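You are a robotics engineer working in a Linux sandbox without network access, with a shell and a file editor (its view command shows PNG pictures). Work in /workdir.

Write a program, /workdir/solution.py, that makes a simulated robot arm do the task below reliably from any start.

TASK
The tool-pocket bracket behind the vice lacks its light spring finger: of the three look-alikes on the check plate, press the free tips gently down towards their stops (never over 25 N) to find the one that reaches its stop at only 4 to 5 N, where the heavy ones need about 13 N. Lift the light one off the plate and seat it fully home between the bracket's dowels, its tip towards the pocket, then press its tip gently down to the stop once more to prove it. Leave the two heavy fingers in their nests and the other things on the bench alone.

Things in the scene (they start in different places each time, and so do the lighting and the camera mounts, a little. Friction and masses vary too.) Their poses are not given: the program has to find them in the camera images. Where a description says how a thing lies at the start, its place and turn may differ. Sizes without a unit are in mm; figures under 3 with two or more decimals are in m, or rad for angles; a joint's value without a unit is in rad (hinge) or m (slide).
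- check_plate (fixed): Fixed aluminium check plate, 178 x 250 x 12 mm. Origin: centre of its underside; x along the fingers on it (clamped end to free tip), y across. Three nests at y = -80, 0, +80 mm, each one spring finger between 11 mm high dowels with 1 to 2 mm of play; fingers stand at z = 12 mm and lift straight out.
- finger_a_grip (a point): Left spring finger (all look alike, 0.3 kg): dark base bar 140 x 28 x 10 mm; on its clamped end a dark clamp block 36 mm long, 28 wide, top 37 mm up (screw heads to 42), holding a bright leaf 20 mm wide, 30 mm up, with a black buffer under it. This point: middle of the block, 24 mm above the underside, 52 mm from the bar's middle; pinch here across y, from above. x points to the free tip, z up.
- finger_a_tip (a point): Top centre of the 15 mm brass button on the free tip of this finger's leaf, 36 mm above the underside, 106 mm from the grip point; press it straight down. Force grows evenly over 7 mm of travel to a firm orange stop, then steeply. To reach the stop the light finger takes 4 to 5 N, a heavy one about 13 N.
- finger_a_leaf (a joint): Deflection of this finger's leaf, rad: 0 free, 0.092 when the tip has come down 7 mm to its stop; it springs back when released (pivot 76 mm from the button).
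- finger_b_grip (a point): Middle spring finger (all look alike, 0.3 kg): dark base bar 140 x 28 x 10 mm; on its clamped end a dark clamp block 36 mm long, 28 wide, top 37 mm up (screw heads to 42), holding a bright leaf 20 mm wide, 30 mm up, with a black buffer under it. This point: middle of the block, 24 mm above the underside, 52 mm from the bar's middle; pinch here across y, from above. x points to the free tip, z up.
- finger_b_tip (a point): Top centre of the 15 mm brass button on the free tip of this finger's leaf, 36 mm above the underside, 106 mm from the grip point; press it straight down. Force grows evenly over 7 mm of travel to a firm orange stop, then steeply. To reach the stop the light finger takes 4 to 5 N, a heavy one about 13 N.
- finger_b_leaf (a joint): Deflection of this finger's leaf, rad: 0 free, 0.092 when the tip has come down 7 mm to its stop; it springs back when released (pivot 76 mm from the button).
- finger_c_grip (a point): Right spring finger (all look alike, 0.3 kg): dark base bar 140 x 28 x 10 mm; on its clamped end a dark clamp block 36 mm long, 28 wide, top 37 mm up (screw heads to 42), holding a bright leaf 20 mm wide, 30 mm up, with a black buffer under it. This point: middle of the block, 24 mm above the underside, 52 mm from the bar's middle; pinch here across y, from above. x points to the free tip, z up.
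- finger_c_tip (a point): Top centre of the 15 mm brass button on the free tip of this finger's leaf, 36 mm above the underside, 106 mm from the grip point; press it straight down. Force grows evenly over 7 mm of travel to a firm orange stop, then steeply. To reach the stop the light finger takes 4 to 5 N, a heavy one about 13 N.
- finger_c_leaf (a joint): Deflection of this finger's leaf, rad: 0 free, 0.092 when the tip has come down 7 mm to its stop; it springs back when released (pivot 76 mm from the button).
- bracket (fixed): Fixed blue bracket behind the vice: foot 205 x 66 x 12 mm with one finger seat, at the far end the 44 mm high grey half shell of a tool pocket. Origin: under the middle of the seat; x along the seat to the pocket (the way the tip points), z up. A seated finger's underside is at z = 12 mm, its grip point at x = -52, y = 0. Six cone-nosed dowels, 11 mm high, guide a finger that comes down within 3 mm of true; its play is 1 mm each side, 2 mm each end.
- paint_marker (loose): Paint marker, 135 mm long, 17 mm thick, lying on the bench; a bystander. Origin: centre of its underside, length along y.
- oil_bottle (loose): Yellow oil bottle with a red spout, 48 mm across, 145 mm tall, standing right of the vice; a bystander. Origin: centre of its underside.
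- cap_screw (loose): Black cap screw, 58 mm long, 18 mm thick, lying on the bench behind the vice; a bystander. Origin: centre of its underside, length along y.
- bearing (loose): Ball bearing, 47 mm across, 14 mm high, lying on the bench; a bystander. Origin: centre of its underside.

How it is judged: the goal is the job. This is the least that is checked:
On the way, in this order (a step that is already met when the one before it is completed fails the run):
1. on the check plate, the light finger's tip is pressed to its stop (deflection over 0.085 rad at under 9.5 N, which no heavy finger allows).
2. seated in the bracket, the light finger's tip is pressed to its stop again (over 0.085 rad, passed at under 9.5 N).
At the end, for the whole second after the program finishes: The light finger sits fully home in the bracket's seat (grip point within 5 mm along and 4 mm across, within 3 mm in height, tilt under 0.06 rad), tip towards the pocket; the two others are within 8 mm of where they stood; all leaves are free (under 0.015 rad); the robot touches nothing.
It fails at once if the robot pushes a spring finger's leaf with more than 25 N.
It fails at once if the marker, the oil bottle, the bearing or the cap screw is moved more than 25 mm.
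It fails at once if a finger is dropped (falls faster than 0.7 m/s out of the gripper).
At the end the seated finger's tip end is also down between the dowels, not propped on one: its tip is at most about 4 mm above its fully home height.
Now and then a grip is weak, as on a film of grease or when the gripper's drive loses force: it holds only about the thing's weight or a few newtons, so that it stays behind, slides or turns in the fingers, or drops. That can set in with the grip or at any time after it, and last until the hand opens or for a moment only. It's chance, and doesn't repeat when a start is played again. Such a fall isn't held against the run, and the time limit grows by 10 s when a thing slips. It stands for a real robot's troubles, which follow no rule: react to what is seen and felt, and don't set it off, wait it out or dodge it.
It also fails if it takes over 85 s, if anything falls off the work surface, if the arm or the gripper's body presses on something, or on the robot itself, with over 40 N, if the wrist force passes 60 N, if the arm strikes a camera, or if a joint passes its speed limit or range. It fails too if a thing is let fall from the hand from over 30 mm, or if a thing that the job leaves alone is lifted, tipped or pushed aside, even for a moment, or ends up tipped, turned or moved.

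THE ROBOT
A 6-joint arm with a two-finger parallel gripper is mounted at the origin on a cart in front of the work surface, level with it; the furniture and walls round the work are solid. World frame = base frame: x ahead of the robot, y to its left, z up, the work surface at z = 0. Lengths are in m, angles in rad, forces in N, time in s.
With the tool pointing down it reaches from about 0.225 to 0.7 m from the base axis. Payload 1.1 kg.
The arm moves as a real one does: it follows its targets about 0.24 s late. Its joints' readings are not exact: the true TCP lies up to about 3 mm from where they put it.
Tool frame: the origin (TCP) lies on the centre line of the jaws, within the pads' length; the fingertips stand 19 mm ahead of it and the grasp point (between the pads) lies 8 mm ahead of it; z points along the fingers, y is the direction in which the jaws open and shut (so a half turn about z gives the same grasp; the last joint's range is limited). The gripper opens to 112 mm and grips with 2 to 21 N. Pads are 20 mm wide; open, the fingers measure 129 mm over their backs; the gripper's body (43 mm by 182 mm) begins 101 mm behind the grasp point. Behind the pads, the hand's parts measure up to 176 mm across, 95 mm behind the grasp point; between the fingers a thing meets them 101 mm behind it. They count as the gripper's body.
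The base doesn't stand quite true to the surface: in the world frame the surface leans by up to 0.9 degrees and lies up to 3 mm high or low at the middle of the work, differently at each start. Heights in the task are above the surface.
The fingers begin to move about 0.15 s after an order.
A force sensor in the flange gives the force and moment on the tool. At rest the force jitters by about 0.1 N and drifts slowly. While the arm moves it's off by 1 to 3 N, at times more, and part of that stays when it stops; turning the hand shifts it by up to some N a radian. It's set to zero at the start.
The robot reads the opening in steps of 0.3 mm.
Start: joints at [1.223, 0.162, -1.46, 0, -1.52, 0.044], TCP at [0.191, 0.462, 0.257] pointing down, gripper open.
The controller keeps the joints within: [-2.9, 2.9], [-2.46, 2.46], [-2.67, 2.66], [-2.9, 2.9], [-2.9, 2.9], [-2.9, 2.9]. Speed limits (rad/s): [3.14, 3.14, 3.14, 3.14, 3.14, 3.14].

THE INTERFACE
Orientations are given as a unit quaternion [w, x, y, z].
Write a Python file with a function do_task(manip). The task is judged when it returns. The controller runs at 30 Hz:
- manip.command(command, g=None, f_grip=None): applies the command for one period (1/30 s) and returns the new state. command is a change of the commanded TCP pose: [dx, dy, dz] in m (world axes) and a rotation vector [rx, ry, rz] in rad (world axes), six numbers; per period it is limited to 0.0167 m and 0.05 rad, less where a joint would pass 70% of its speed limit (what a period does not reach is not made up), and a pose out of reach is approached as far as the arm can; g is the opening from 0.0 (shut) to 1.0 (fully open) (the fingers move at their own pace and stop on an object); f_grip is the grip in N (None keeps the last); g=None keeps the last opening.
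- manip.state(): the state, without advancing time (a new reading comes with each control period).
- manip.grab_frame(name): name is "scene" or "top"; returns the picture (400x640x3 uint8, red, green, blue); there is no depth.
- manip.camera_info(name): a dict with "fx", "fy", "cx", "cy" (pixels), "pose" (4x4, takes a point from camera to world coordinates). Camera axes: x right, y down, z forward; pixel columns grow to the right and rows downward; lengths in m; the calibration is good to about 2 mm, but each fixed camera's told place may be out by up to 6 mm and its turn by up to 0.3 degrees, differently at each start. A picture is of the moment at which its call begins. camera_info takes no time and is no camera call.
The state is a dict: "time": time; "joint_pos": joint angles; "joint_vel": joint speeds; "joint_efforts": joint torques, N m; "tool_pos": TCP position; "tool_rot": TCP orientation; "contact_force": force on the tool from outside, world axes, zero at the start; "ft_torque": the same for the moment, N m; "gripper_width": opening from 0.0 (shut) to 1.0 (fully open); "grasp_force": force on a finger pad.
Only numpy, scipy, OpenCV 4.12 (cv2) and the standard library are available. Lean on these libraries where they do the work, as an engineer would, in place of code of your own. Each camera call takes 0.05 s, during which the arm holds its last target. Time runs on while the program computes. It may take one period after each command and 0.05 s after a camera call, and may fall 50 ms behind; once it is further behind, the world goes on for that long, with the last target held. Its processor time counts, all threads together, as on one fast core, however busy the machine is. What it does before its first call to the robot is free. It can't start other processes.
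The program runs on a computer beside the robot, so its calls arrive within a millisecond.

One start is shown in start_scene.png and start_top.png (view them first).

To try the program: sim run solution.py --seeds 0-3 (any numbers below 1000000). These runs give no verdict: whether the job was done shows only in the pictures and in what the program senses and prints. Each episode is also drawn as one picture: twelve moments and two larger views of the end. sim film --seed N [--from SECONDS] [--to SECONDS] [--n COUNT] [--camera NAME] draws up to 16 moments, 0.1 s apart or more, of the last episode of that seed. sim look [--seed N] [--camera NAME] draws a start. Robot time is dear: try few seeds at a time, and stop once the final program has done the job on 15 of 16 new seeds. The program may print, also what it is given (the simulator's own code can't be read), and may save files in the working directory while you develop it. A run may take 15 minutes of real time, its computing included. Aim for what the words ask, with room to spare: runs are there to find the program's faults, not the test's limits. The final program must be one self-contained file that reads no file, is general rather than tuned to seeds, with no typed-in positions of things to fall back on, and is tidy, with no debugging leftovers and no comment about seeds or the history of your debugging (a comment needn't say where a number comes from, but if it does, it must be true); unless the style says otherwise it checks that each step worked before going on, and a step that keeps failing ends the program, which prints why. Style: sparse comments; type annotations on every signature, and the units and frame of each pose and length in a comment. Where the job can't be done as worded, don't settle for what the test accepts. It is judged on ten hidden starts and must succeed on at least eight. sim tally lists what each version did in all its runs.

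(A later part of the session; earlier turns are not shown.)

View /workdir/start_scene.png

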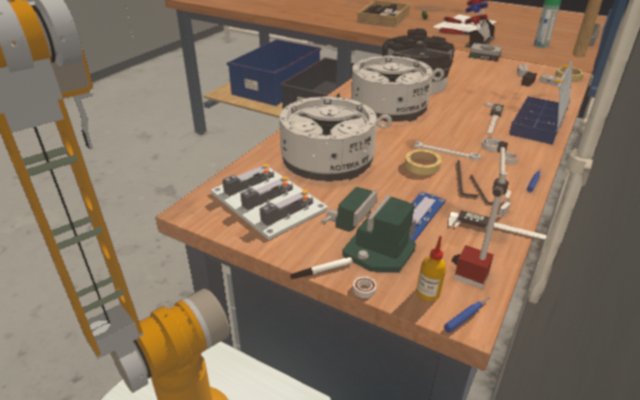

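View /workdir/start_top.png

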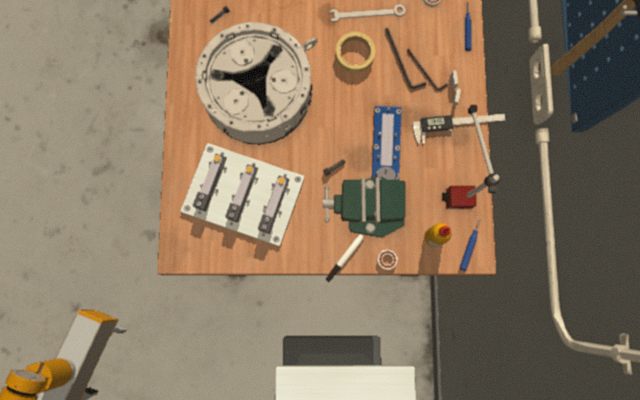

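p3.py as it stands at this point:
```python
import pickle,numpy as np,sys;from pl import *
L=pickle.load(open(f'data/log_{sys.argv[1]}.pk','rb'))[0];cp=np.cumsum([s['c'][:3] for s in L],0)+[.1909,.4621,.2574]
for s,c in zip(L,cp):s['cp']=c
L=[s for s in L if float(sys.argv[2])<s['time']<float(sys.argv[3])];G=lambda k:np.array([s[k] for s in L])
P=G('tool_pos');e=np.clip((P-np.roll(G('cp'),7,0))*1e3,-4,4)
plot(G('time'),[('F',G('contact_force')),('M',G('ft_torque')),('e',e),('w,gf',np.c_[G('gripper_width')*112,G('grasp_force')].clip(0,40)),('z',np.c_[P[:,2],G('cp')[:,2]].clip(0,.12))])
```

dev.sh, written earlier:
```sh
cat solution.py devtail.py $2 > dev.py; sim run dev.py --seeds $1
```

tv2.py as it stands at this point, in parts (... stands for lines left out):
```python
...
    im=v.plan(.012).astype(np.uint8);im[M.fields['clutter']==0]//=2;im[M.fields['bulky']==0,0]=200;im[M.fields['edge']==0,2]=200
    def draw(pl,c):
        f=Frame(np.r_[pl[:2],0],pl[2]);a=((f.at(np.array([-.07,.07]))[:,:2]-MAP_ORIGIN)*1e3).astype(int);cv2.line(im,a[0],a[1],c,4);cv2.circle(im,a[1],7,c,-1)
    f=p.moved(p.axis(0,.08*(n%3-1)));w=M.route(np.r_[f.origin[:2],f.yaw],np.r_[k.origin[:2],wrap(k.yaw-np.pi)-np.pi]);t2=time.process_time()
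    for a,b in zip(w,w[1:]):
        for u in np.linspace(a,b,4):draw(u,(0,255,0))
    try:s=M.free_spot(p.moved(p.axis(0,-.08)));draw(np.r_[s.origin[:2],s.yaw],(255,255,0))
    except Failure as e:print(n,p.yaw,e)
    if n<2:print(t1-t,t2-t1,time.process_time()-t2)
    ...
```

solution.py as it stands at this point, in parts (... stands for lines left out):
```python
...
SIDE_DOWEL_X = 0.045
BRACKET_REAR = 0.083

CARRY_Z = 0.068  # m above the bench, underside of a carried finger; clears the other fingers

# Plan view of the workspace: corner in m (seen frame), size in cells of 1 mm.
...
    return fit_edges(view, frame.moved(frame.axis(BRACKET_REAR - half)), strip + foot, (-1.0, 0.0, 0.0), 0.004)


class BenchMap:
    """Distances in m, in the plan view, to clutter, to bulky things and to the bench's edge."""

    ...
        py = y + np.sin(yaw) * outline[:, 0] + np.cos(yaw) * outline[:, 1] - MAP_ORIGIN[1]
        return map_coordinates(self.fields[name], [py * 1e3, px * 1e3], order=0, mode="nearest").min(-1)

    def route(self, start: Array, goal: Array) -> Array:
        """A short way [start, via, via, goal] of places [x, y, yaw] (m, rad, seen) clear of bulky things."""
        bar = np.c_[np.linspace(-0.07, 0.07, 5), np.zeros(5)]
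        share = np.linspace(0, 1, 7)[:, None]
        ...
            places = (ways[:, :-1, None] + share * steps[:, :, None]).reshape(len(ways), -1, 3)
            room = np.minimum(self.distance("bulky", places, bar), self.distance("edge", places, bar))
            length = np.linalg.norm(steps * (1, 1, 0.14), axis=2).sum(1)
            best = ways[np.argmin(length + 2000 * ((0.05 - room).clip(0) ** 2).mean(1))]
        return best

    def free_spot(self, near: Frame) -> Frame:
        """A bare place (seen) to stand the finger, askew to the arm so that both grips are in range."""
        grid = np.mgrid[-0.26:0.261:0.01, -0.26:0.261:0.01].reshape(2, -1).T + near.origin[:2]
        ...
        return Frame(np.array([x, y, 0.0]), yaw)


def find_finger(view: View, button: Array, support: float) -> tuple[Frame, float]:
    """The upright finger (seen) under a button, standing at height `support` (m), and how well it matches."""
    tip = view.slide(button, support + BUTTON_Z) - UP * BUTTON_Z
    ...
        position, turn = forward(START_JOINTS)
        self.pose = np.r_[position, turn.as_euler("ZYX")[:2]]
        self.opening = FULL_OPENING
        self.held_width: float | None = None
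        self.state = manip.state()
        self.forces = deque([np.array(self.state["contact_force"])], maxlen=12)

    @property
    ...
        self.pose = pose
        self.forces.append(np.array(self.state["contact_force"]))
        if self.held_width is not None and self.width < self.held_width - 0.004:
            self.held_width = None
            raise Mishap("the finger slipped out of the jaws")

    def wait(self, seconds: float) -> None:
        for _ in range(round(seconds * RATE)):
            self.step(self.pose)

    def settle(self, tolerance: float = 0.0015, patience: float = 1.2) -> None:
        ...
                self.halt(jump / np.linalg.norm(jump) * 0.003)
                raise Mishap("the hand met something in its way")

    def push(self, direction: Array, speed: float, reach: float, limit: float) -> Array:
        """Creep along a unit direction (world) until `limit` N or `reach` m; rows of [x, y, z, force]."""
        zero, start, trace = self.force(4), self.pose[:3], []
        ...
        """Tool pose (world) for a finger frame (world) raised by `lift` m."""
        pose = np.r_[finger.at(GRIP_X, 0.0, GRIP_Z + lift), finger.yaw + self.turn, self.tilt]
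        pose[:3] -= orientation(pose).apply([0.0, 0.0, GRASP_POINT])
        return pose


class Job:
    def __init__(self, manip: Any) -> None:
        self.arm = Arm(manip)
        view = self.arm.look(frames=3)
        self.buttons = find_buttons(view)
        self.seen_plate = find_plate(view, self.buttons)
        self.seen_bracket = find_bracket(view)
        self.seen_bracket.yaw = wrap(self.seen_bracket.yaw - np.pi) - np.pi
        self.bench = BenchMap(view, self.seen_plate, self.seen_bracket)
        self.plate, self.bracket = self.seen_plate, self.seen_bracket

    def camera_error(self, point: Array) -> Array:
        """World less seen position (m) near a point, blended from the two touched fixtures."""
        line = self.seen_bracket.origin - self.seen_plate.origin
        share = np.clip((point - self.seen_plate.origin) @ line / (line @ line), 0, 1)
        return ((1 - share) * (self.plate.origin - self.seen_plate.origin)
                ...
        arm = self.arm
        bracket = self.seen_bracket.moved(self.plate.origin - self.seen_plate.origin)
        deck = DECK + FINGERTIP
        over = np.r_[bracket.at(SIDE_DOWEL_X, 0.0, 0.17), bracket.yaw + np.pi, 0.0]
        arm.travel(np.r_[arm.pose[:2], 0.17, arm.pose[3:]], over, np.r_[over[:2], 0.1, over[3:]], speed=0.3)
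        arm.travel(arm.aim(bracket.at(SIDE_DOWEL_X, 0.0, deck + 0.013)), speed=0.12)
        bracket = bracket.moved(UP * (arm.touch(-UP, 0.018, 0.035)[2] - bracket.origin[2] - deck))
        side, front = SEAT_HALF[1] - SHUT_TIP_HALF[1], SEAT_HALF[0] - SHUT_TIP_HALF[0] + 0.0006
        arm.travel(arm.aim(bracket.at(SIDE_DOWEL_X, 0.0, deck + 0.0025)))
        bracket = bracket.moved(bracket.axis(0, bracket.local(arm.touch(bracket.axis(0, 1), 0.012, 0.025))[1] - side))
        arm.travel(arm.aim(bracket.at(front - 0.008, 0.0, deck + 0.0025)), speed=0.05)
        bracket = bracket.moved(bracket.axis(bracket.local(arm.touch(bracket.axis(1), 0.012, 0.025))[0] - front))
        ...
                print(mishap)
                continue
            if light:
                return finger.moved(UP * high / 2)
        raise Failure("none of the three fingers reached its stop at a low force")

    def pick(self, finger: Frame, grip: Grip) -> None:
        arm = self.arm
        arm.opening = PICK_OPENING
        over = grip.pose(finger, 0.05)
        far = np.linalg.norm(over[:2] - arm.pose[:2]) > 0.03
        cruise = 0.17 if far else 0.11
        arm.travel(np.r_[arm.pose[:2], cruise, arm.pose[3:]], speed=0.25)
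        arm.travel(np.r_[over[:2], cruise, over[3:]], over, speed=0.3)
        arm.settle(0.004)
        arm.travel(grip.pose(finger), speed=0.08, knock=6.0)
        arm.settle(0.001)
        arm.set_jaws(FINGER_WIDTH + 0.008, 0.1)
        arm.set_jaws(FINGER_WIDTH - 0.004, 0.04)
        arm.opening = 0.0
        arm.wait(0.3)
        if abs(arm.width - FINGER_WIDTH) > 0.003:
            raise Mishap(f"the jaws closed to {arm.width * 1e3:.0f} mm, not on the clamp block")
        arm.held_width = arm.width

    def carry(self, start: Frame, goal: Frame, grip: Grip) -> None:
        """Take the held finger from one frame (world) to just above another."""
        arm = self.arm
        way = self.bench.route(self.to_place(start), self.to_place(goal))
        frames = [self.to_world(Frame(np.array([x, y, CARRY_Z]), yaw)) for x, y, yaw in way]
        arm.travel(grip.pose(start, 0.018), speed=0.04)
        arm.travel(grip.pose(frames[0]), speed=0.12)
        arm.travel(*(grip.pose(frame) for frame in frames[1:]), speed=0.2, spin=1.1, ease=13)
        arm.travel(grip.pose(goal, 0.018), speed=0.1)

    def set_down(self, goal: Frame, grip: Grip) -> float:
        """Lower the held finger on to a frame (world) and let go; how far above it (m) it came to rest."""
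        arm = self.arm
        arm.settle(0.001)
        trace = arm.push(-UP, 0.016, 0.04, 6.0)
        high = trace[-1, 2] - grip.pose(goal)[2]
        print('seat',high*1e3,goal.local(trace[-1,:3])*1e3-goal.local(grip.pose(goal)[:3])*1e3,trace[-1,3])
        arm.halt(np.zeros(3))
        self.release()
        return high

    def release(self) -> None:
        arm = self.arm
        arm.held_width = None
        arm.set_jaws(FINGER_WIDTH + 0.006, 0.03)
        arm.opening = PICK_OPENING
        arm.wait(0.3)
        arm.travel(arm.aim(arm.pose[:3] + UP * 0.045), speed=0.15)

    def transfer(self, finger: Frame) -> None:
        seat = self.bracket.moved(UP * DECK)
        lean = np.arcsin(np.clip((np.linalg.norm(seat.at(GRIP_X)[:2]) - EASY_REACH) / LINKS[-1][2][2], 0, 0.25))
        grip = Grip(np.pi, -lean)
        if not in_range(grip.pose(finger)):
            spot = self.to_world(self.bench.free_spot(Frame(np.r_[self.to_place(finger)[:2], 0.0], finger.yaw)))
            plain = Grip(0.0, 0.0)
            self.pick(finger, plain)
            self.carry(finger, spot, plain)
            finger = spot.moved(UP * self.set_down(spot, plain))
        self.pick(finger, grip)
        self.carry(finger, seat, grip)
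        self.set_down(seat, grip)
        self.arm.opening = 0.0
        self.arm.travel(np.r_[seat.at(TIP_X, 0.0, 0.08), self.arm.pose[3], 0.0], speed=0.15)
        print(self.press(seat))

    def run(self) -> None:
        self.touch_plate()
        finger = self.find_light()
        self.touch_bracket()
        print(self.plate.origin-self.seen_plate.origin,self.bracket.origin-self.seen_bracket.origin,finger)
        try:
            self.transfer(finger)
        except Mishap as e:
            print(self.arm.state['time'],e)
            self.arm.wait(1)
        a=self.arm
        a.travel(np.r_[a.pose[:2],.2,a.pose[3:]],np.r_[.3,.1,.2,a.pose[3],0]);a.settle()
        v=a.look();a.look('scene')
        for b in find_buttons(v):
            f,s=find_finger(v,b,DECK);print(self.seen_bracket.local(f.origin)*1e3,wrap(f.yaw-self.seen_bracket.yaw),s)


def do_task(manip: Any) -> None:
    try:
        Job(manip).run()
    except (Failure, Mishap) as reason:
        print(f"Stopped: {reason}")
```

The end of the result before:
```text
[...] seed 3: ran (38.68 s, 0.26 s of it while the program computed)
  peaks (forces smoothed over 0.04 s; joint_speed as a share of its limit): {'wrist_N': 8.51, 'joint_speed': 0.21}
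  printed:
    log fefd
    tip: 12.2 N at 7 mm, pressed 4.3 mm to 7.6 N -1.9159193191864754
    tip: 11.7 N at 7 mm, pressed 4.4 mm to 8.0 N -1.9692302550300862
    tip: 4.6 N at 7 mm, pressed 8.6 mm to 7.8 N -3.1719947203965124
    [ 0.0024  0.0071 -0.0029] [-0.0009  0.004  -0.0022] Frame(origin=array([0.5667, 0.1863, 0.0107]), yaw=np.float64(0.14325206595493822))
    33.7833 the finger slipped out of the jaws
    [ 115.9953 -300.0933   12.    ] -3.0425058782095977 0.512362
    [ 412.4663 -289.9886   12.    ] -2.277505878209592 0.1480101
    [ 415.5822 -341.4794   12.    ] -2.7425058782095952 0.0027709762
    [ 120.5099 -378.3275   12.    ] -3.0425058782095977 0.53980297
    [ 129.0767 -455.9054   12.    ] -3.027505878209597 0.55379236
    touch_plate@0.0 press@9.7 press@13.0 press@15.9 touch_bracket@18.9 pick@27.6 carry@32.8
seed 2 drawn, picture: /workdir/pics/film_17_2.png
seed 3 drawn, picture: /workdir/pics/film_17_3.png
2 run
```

```bash
cd /workdir; python3 p3.py 895e 0 99; cp pics/p.png pics/p1.png; python3 p3.py fefd 27 40
```

View /workdir/pics/film_17_2.png

View /workdir/pics/p1.png

View /workdir/pics/p.png

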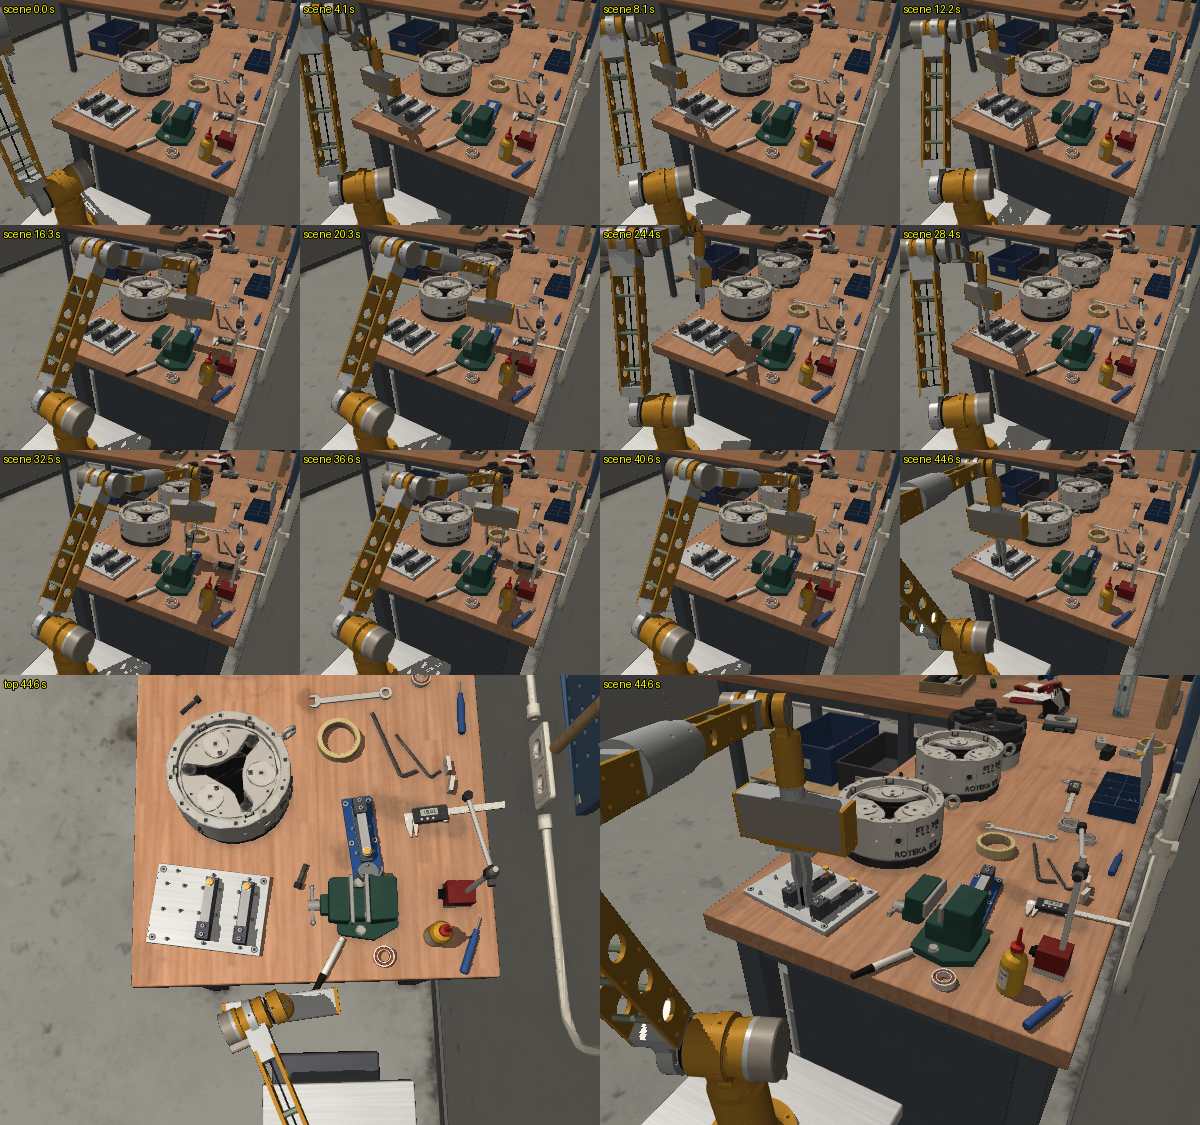

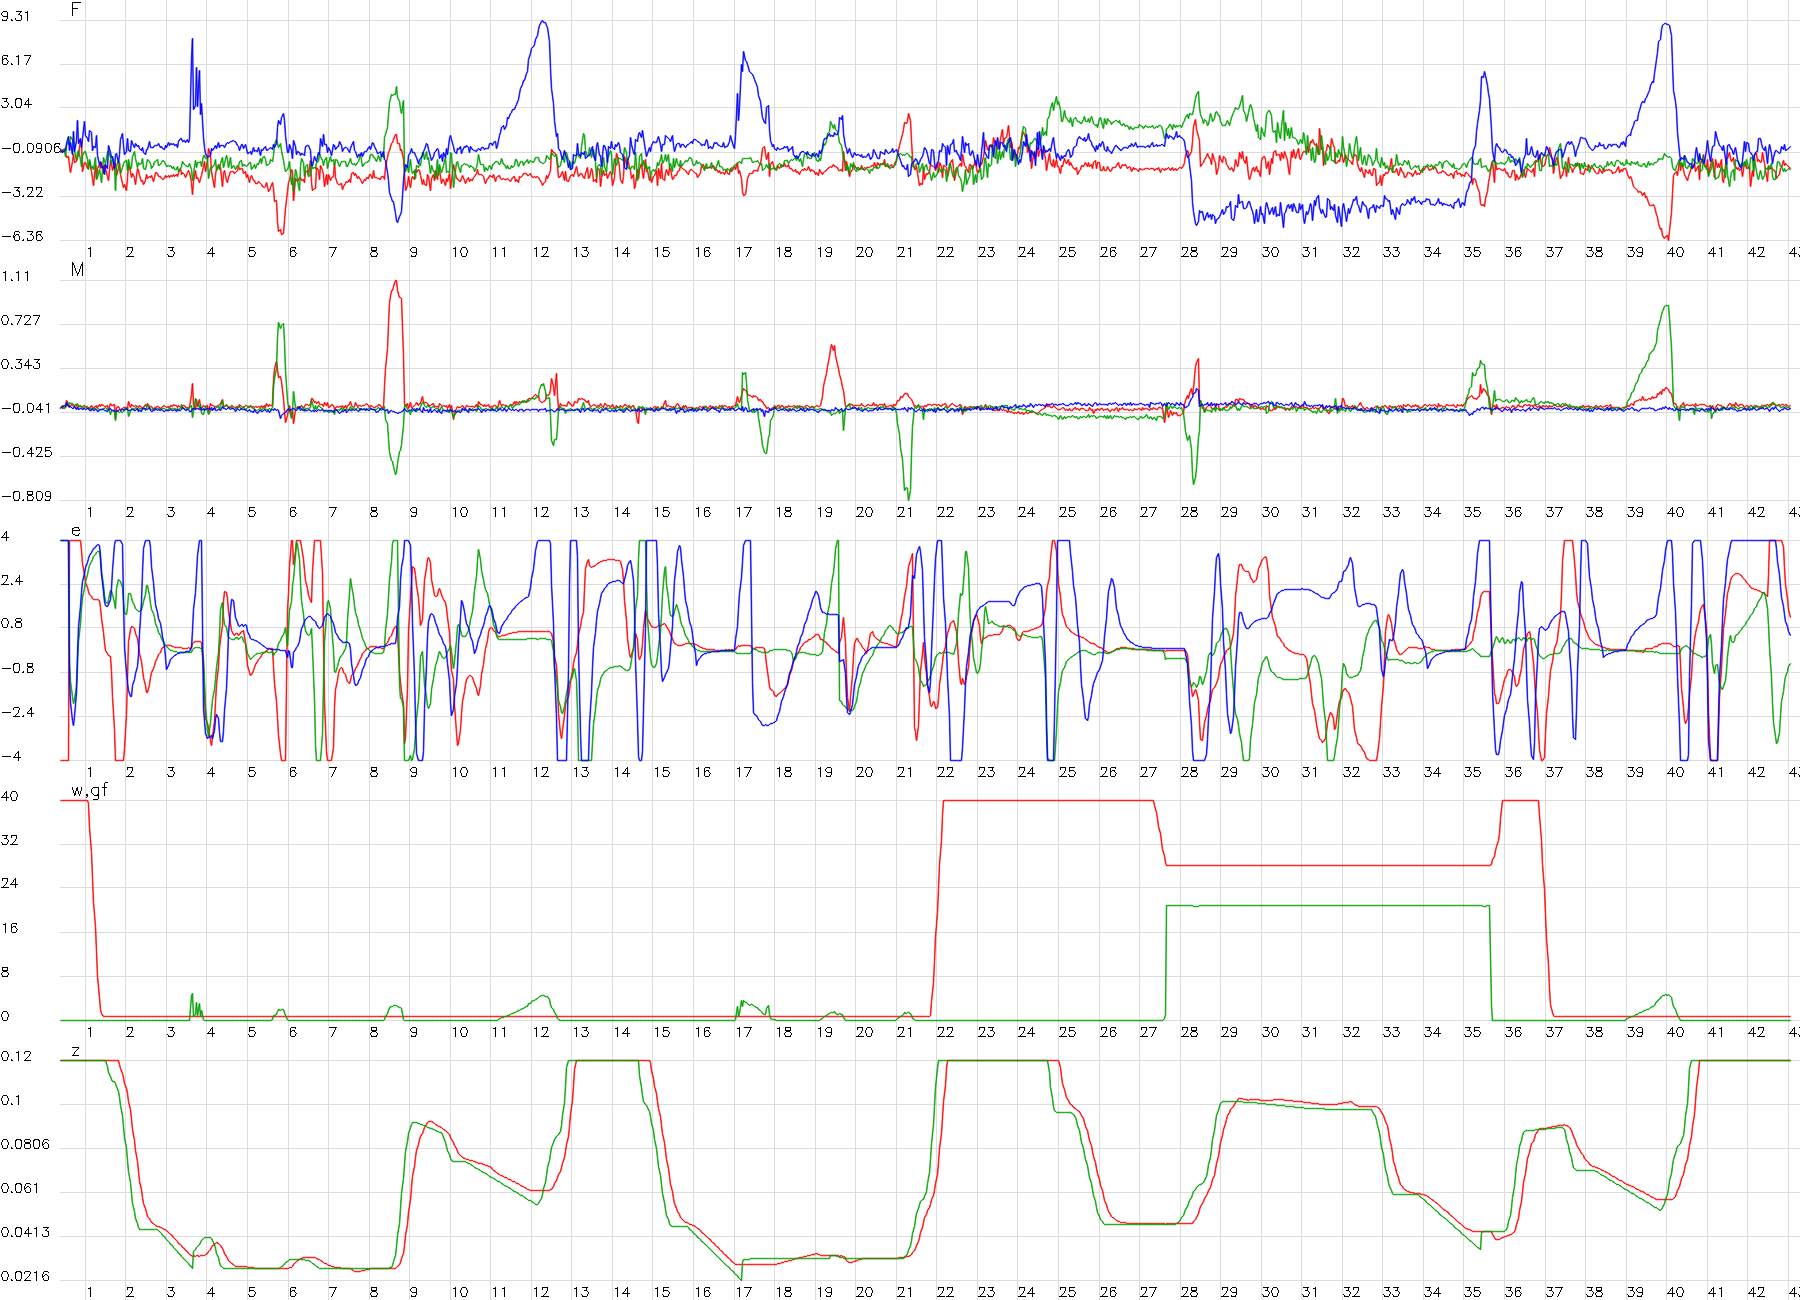

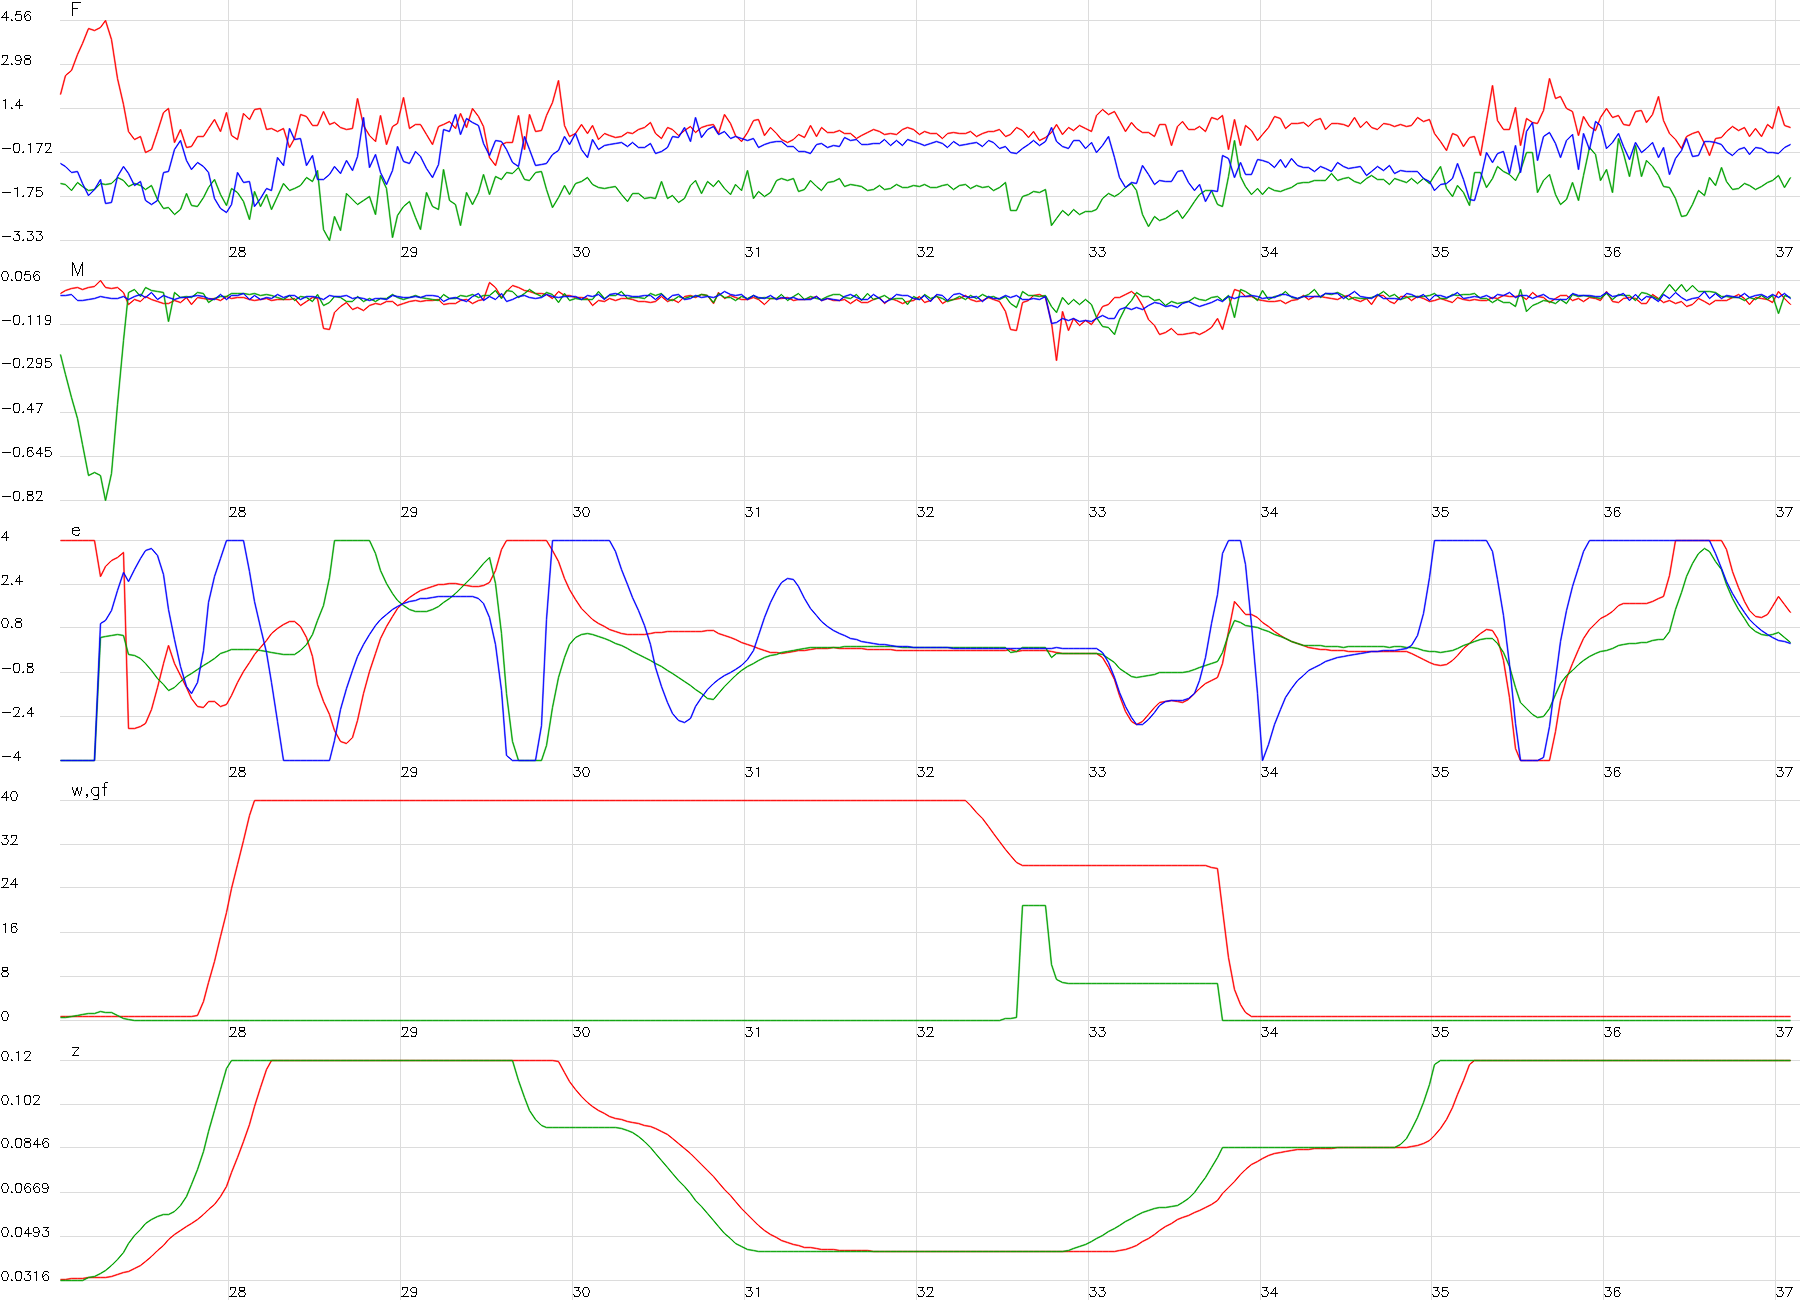

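```bash
cd /workdir; python3 - <<'E'
s=open('solution.py').read()
def rep(a,b):
    global s
    assert s.count(a)==1,a
    s=s.replace(a,b)
rep("CARRY_Z = 0.068  # m above the bench, underside of a carried finger; clears the other fingers",
"""CARRY_Z = 0.066  # m above the bench, underside of a carried finger; clears the other fingers
CRUISE_Z = 0.18  # m, world height of the TCP that clears the bulky things
LOOKOUT = np.array([0.30, 0.08, 0.19])  # m, world TCP position that leaves the top camera's view free
ATTEMPTS = 5""")
rep('''    def route(self, start: Array, goal: Array) -> Array:
        """A short way [start, via, via, goal] of places [x, y, yaw] (m, rad, seen) clear of bulky things."""''',
'''    def route(self, start: Array, goal: Array, turn: float) -> Array:
        """Places [x, y, yaw] (m, rad, seen) of a short way past the bulky things, the tool turned by `turn`."""''')
rep('''            best = ways[np.argmin(length + 2000 * ((0.05 - room).clip(0) ** 2).mean(1))]
''','''            twist = np.abs(skew(places) - turn)
            overturn = (twist.max(1) - np.maximum(twist[:, 0], 2.7)).clip(0)
            best = ways[np.argmin(length + 2000 * ((0.05 - room).clip(0) ** 2).mean(1) + 20 * overturn)]
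''')
rep('''class BenchMap:''','''def skew(places: Array) -> Array:
    """Bearing of the grip from the robot less the finger's yaw (rad), for places [x, y, yaw]."""
    x, y, yaw = np.moveaxis(places, -1, 0)
    return np.arctan2(y + GRIP_X * np.sin(yaw), x + GRIP_X * np.cos(yaw)) - yaw


class BenchMap:''')
i=s.index('    def free_spot');j=s.index('def find_finger')
s=s[:i]+'''    def free_spot(self, near: Array, haste: float) -> Frame:
        """A bare spot (seen) where both grips are in range; `haste` weighs nearness to a place against room."""
        grid = np.mgrid[-0.3:0.301:0.01, -0.3:0.301:0.01].reshape(2, -1).T + near[:2]
        bar = np.c_[np.linspace(-0.07, 0.07, 11), np.zeros(11)]
        jaws = np.array([[GRIP_X, -0.018], [GRIP_X, 0.018]])
        body = np.c_[np.full(7, GRIP_X + 0.01), np.linspace(-0.08, 0.08, 7)]
        grid = grid[self.distance("clutter", np.c_[grid, np.zeros(len(grid))], np.zeros((1, 2))) > 0.02]
        places = np.vstack([np.c_[grid, np.full(len(grid), near[2] + turn)] for turn in np.arange(-2.1, 2.11, 0.15)])
        reach = np.linalg.norm(places[:, :2], axis=1) - GRIP_X * -np.cos(skew(places))
        places = places[(np.abs(skew(places) - np.pi / 2) < np.pi / 2 - 0.43) & (reach < EASY_REACH + 0.04)]
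        room = np.minimum(self.distance("clutter", places, np.vstack([bar, jaws])) - 0.02,
                          self.distance("bulky", places, body) - 0.03)
        if not len(room) or room.max() < 0:
            raise Failure("no free place on the bench to stand the finger")
        score = (room.clip(None, 0.015) + 0.3 * self.distance("edge", places, bar).clip(None, 0.06)
                 - haste * np.linalg.norm((places - near) * (1, 1, 0.07), axis=1) - (room < 0))
        x, y, yaw = places[np.argmax(score)]
        return Frame(np.array([x, y, 0.0]), yaw)


'''.replace("- GRIP_X * -np.cos","+ GRIP_X * np.cos")+s[j:]
rep('''            raise Mishap("the finger slipped out of the jaws")
''','''            raise Mishap("the finger slipped out of the jaws")
        if self.wary and self.state["grasp_force"] < 0.6 * GRIP_FORCE:
            self.wary = False
            raise Mishap("the grip lost its force")
''')
rep('''            self.held_width = None
            raise''','''            self.held_width, self.wary = None, False
            raise''')
rep('''        self.held_width: float | None = None
''','''        self.held_width: float | None = None
        self.wary = False
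''')
rep('''        over = np.r_[bracket.at(SIDE_DOWEL_X, 0.0, 0.17), bracket.yaw + np.pi, 0.0]
        arm.travel(np.r_[arm.pose[:2], 0.17, arm.pose[3:]], over, np.r_[over[:2], 0.1, over[3:]], speed=0.3)
''','''        arm.cruise(np.r_[bracket.at(SIDE_DOWEL_X, 0.0, 0.09), bracket.yaw + np.pi, 0.0])
''')
rep('''        arm.travel(arm.aim(bracket.at(SIDE_DOWEL_X, 0.0, deck + 0.0025)))
''','''        # Joint friction swallows a small lift, so rise well clear and come down again.
        arm.travel(*(arm.aim(bracket.at(SIDE_DOWEL_X, 0.0, deck + z)) for z in (0.012, 0.0025)), speed=0.04, ease=3)
''')
rep('''    def push(self''','''    def cruise(self, pose: Array) -> None:
        """Go to a tool pose, over the bulky things unless it is close by."""
        close = np.linalg.norm(pose[:2] - self.pose[:2]) < 0.03
        z = max(pose[2], 0.12 if close else CRUISE_Z)
        self.travel(np.r_[self.pose[:2], z, self.pose[3:]], np.r_[pose[:2], z, pose[3:]], pose, speed=0.3)

    def push(self''')
rep("return finger.moved(UP * high / 2)","return finger.moved(UP * high / 3)")
i=s.index('    def pick(')
s=s[:i]+'''    def pick(self, finger: Frame, grip: Grip) -> None:
        arm = self.arm
        arm.opening = PICK_OPENING
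        arm.cruise(grip.pose(finger, 0.05))
        arm.settle(0.004)
        arm.travel(grip.pose(finger), speed=0.08, knock=6.0)
        arm.settle(0.001)
        for _ in range(ATTEMPTS):
            arm.set_jaws(FINGER_WIDTH + 0.008, 0.1)
            arm.set_jaws(FINGER_WIDTH - 0.004, 0.04)
            arm.opening = 0.0
            arm.wait(0.4)
            if abs(arm.width - FINGER_WIDTH) > 0.003:
                raise Mishap(f"the jaws closed to {arm.width * 1e3:.0f} mm, not on the clamp block")
            if arm.state["grasp_force"] > 0.8 * GRIP_FORCE:
                arm.held_width, arm.wary, self.grip = arm.width, True, grip
                return
            print("the grip is weak; gripping again")
            arm.opening = PICK_OPENING
            arm.wait(0.45)
        raise Failure("the jaws will not grip firmly")

    def carry(self, start: Frame, goal: Frame) -> None:
        """Take the held finger from one frame (world) to just above another."""
        arm, grip = self.arm, self.grip
        way = self.bench.route(self.to_place(start), self.to_place(goal), grip.turn)
        frames = [self.to_world(Frame(np.array([x, y, CARRY_Z]), yaw)) for x, y, yaw in way]
        self.berths = [start, goal]
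        arm.travel(grip.pose(start, 0.018), speed=0.04)
        arm.travel(grip.pose(frames[0]), speed=0.12)
        arm.travel(*(grip.pose(frame) for frame in frames[1:]), speed=0.2, spin=1.1, ease=13)
        arm.travel(grip.pose(goal, 0.018), speed=0.1)

    def set_down(self, goal: Frame) -> float:
        """Lower the held finger on to a frame (world) and let go; how far above it (m) it came to rest."""
        arm, home = self.arm, self.grip.pose(goal)
        arm.wary = False
        arm.settle(0.001)
        trace = arm.push(-UP, 0.016, arm.pose[2] - home[2] + 0.025, 6.0)
        print('seat',goal.local(trace[-1,:3])*1e3-goal.local(home[:3])*1e3,trace[-1,3])
        arm.halt(np.zeros(3))
        self.release()
        return trace[-1, 2] - home[2]

    def release(self) -> None:
        arm = self.arm
        arm.held_width = None
        arm.set_jaws(arm.width + 0.006, 0.03)
        arm.opening = PICK_OPENING
        arm.wait(0.3)
        arm.travel(arm.aim(arm.pose[:3] + UP * 0.045), speed=0.15)

    def rescue(self) -> None:
        """Put a badly held finger down on the nearest sound footing."""
        arm, grip = self.arm, self.grip
        arm.wary = False
        held = grip.finger(arm.pose)
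        berths = [b for b in self.berths
                  if np.linalg.norm((b.origin - held.origin)[:2]) + 0.07 * abs(b.yaw - held.yaw) < 0.04]
        if berths:
            spot = berths[0]
        else:
            spot = self.to_world(self.bench.free_spot(self.to_place(held), 0.5))
            # Drawing the block backwards on the way down lays a drooping finger flat.
            ahead = spot.moved(spot.axis(0.02))
            arm.travel(grip.pose(ahead, held.origin[2] - spot.origin[2] + 0.01), speed=0.08, spin=0.6)
        if not berths:
            arm.travel(grip.pose(spot, 0.025), speed=0.06)
        else:
            arm.travel(grip.pose(spot, held.origin[2] - spot.origin[2]), speed=0.08, spin=0.6)
            arm.travel(grip.pose(spot, min(0.025, held.origin[2] - spot.origin[2])), speed=0.06)
        self.set_down(spot)

    def support(self, point: Array) -> float:
        """Height (m) of the footing under a seen point: a fixture's deck or the bench."""
        on_plate = np.all(np.abs(self.seen_plate.local(point)[:2]) < PLATE_HALF)
        on_bracket = np.all(np.abs(self.seen_bracket.local(point)[:2] - (0.02, 0.0)) < (0.103, 0.04))
        return DECK * (on_plate or on_bracket)

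    def survey(self) -> Frame:
        """Draw the arm back and find the light finger (world) in the top picture."""
        arm = self.arm
        arm.opening = PICK_OPENING if arm.width > 0.01 else 0.0
        arm.cruise(np.r_[LOOKOUT, np.clip(arm.pose[3], -2.2, 2.6), 0.0])
        arm.settle(0.02)
        view = arm.look()
        found = [find_finger(view, button, self.support(button)) for button in find_buttons(view)
                 if all(np.linalg.norm(button - heavy) > 0.012 for heavy in self.heavy_buttons)]
        finger, match = max(found, key=lambda item: item[1], default=(None, 0.0))
        print('survey',finger,match)
        if match < 0.25:
            raise Failure("the light finger is not to be seen standing upright")
        finger.origin[2] = self.support(finger.at(GRIP_X))
        return self.to_world(finger)

    def transfer(self, finger: Frame, seat: Frame) -> float:
        """Move the finger to the seat (both world); how far above home (m) it was let go."""
        excess = np.linalg.norm(seat.at(GRIP_X)[:2]) - EASY_REACH
        grip = Grip(np.pi, -np.arcsin(np.clip(excess / LINKS[-1][2][2], 0, 0.25)))
        bearing = np.arctan2(finger.origin[1], finger.origin[0])
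        finger = Frame(finger.origin, bearing - np.pi + wrap(finger.yaw + np.pi - bearing))
        if not all(in_range(grip.pose(finger, lift)) for lift in (0.0, 0.13)):
            # The last joint cannot make the half turn in one go: change the grip on the bench.
            finger.yaw = bearing + wrap(finger.yaw - bearing)
            spot = self.to_world(self.bench.free_spot(self.to_place(finger), 0.02))
            self.pick(finger, Grip(0.0, 0.0))
            self.carry(finger, spot)
            finger = spot.moved(UP * np.clip(self.set_down(spot), -0.004, 0.004))
        self.pick(finger, grip)
        self.carry(finger, seat)
        return self.set_down(seat)

    def prove(self, seat: Frame) -> bool:
        """Press the seated finger's tip; whether it lay level and reached its stop lightly."""
        arm = self.arm
        arm.opening = 0.0
        over = np.r_[seat.at(TIP_X, 0.0, 0.08), seat.yaw + np.pi, 0.0]
        if np.linalg.norm(over[:2] - arm.pose[:2]) > 0.13:
            arm.cruise(over)
        arm.travel(over, speed=0.15)
        light, high = self.press(seat)
        return light and abs(high) < 0.004

    def run(self) -> None:
        self.touch_plate()
        finger = self.find_light()
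        tip = finger.at(TIP_X) - self.camera_error(finger.origin)
        self.heavy_buttons = [b for b in self.buttons if np.linalg.norm((b - tip)[:2]) > NEST_PITCH / 2]
        self.touch_bracket()
        print(self.plate.origin-self.seen_plate.origin,self.bracket.origin-self.seen_bracket.origin)
        seat, seated = self.bracket.moved(UP * DECK), False
        for _ in range(ATTEMPTS):
            proved = False
            try:
                proved = (seated or self.transfer(finger, seat) < 0.005) and self.prove(seat)
            except Mishap as mishap:
                print(f"{self.arm.state['time']:.1f} s: {mishap}")
                self.recover()
            finger = self.survey()
            along, across, _ = np.abs(seat.local(finger.origin))
            print(seat.local(finger.origin)*1e3,wrap(finger.yaw - seat.yaw))
            seated = along < 0.0035 and across < 0.003 and abs(wrap(finger.yaw - seat.yaw)) < 0.06 and (proved or not seated)
            if seated and proved:
                print("Done: the light finger is seated and proved.")
                return
        raise Failure("the finger could not be seated and proved")

    def recover(self) -> None:
        """Leave the hand empty after a mishap."""
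        for _ in range(2):
            try:
                if self.arm.held_width is not None:
                    self.rescue()
                elif self.arm.opening == 0.0 and self.arm.width > 0.01:
                    self.release()
                return
            except Mishap as mishap:
                print(mishap)
        if self.arm.held_width is not None:
            raise Failure("the finger cannot be put down")


def do_task(manip: Any) -> None:
    try:
        Job(manip).run()
    except (Failure, Mishap) as reason:
        print(f"Stopped: {reason}")
'''
rep('''        return pose


class Job''','''        return pose

    def finger(self, pose: Array) -> Frame:
        """The finger frame (world) held at a tool pose."""
        frame = Frame(pose[:3] + orientation(pose).apply([0.0, 0.0, GRASP_POINT]), pose[3] - self.turn)
        return Frame(frame.at(-GRIP_X, 0.0, -GRIP_Z), frame.yaw)


class Job''')
rep('''        self.plate, self.bracket = self.seen_plate, self.seen_bracket
''','''        self.plate, self.bracket = self.seen_plate, self.seen_bracket
        self.heavy_buttons: list[Array] = []
        self.berths: list[Frame] = []
        self.grip = Grip(0.0, 0.0)
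''')
open('solution.py','w').write(s)
t=open('tv2.py').read().replace("-np.pi]);t2","-np.pi],np.pi);t2").replace("M.free_spot(p.moved(p.axis(0,-.08)))","M.free_spot(np.r_[p.at(0,-.08)[:2],p.yaw],.02)")
open('tv2.py','w').write(t)
E
python3 tv2.py; bash dev.sh 3,9,31,24 || true
```

View /workdir/pics/g.png

```text
0.2701404890000001 0.11811337299999991 0.0244166509999999
0.29420950800000023 0.09297702500000016 0.025804646999999736
seed 3: ran (61.85 s, 0.3 s of it while the program computed)
  peaks (forces smoothed over 0.04 s; joint_speed as a share of its limit): {'wrist_N': 9.48, 'joint_speed': 0.49}
  printed:
    log fefd
    tip: 13.0 N at 7 mm, pressed 4.3 mm to 7.9 N -1.8107401334901183
    tip: 11.6 N at 7 mm, pressed 4.5 mm to 7.9 N -1.8896702484063332
    tip: 5.3 N at 7 mm, pressed 7.8 mm to 8.2 N -2.287959551487482
    [ 0.0024  0.0071 -0.0029] [-0.0008  0.004  -0.0022]
    seat [ 0.2249  0.1108 -0.2506] 8.538223144309805
    seat [-0.933   0.5335  2.9585] 8.106799487307491
    tip: 5.1 N at 7 mm, pressed 7.6 mm to 8.0 N -0.606109191694254
    survey Frame(origin=array([ 0.6944, -0.1128,  0.012 ]), yaw=np.float64(-3.0515926535897924)) 0.5360453
    [ 0.3671 -0.5095 -0.001 ] 0.03067942896996234
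    Done: the light finger is seated and proved.
    touch_plate@0.0 press@9.7 press@13.0 press@16.0 touch_bracket@19.1 pick@27.3 carry@32.4 set_down@36.4 release@38.4 pick@39.5 carry@45.4 set_down@51.3 release@53.4 press@55.4 survey@58.3
seed 9: ran (49.11 s, 0.23 s of it while the program computed)
  peaks (forces smoothed over 0.04 s; joint_speed as a share of its limit): {'wrist_N': 10.06, 'joint_speed': 0.41}
  printed:
    log 5d01
    tip: 10.0 N at 7 mm, pressed 4.7 mm to 7.7 N 0.8373302861179648
    tip: 13.5 N at 7 mm, pressed 4.3 mm to 7.9 N 0.5255702436952246
    tip: 4.9 N at 7 mm, pressed 8.7 mm to 8.6 N -1.537060127732701
    [-0.0056  0.     -0.0014] [-0.0053 -0.0021 -0.0024]
    seat [-3.7925 -0.2312  2.6157] 6.8916647187888564
    tip: 4.2 N at 7 mm, pressed 8.4 mm to 8.2 N -1.513250747472099
    survey Frame(origin=array([ 0.7181, -0.0086,  0.012 ]), yaw=np.float64(-3.126592653589793)) 0.52846974
    [-2.0235  0.4638  0.    ] 0.011848092219553852
    Done: the light finger is seated and proved.
    touch_plate@0.0 press@9.0 press@12.5 press@15.6 touch_bracket@18.8 pick@26.9 carry@33.1 set_down@38.4 release@40.7 press@42.7 survey@45.7
seed 31: ran (60.28 s, 0.29 s of it while the program computed)
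  peaks (forces smoothed over 0.04 s; joint_speed as a share of its limit): {'wrist_N': 10.09, 'joint_speed': 0.46}
  printed:
    log 0767
    tip: 11.6 N at 7 mm, pressed 4.2 mm to 7.6 N -1.8900963366013805
    tip: 4.8 N at 7 mm, pressed 7.5 mm to 8.7 N -1.9180078386658996
    [-0.0056 -0.0006  0.0002] [-0.0087 -0.0019  0.0014]
    seat [-0.0322  0.8744  3.8914] 7.119042211827534
    the grip is weak; gripping again
    seat [-1.527   0.1678  2.6131] 8.005243688298568
    tip: 4.9 N at 7 mm, pressed 7.7 mm to 8.2 N -0.6517507044833263
    survey Frame(origin=array([ 0.7015, -0.073 ,  0.012 ]), yaw=np.float64(-3.141592653589793)) 0.5480822
    [ 1.0585 -0.4813 -0.0035] 0.03497735088580223
    Done: the light finger is seated and proved.
    touch_plate@0.0 press@9.2 press@12.4 touch_bracket@15.8 pick@23.9 carry@29.0 set_down@33.0 release@34.9 pick@36.0 carry@43.9 set_down@49.7 release@51.8 press@53.8 survey@56.8
seed 24: ran (46.35 s, 0.23 s of it while the program computed)
  peaks (forces smoothed over 0.04 s; joint_speed as a share of its limit): {'wrist_N': 9.53, 'joint_speed': 0.39}
  printed:
    log 73b6
    tip: 12.0 N at 7 mm, pressed 4.5 mm to 8.0 N -1.2457655009735522
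    tip: 5.0 N at 7 mm, pressed 7.7 mm to 8.2 N -0.6087211025485059
    [ 0.0079 -0.0068  0.0021] [ 0.0059 -0.0095 -0.0003]
    seat [-1.9809  0.1849  2.2   ] 7.75571351415673
    tip: 4.6 N at 7 mm, pressed 8.1 mm to 8.2 N -1.1023908921202608
    survey Frame(origin=array([ 0.6859, -0.0612,  0.012 ]), yaw=np.float64(3.128407346410259)) 0.5311429
    [-0.6601 -0.5265  0.0006] 0.025606237086156725
    Done: the light finger is seated and proved.
    touch_plate@0.0 press@10.0 press@13.3 touch_bracket@16.7 pick@24.9 carry@31.0 set_down@35.8 release@38.0 press@40.0 survey@42.9
seed 3 drawn, picture: /workdir/pics/film_21_3.png
seed 9 drawn, picture: /workdir/pics/film_21_9.png
seed 24 drawn, picture: /workdir/pics/film_21_24.png
seed 31 drawn, picture: /workdir/pics/film_21_31.png
4 run
```

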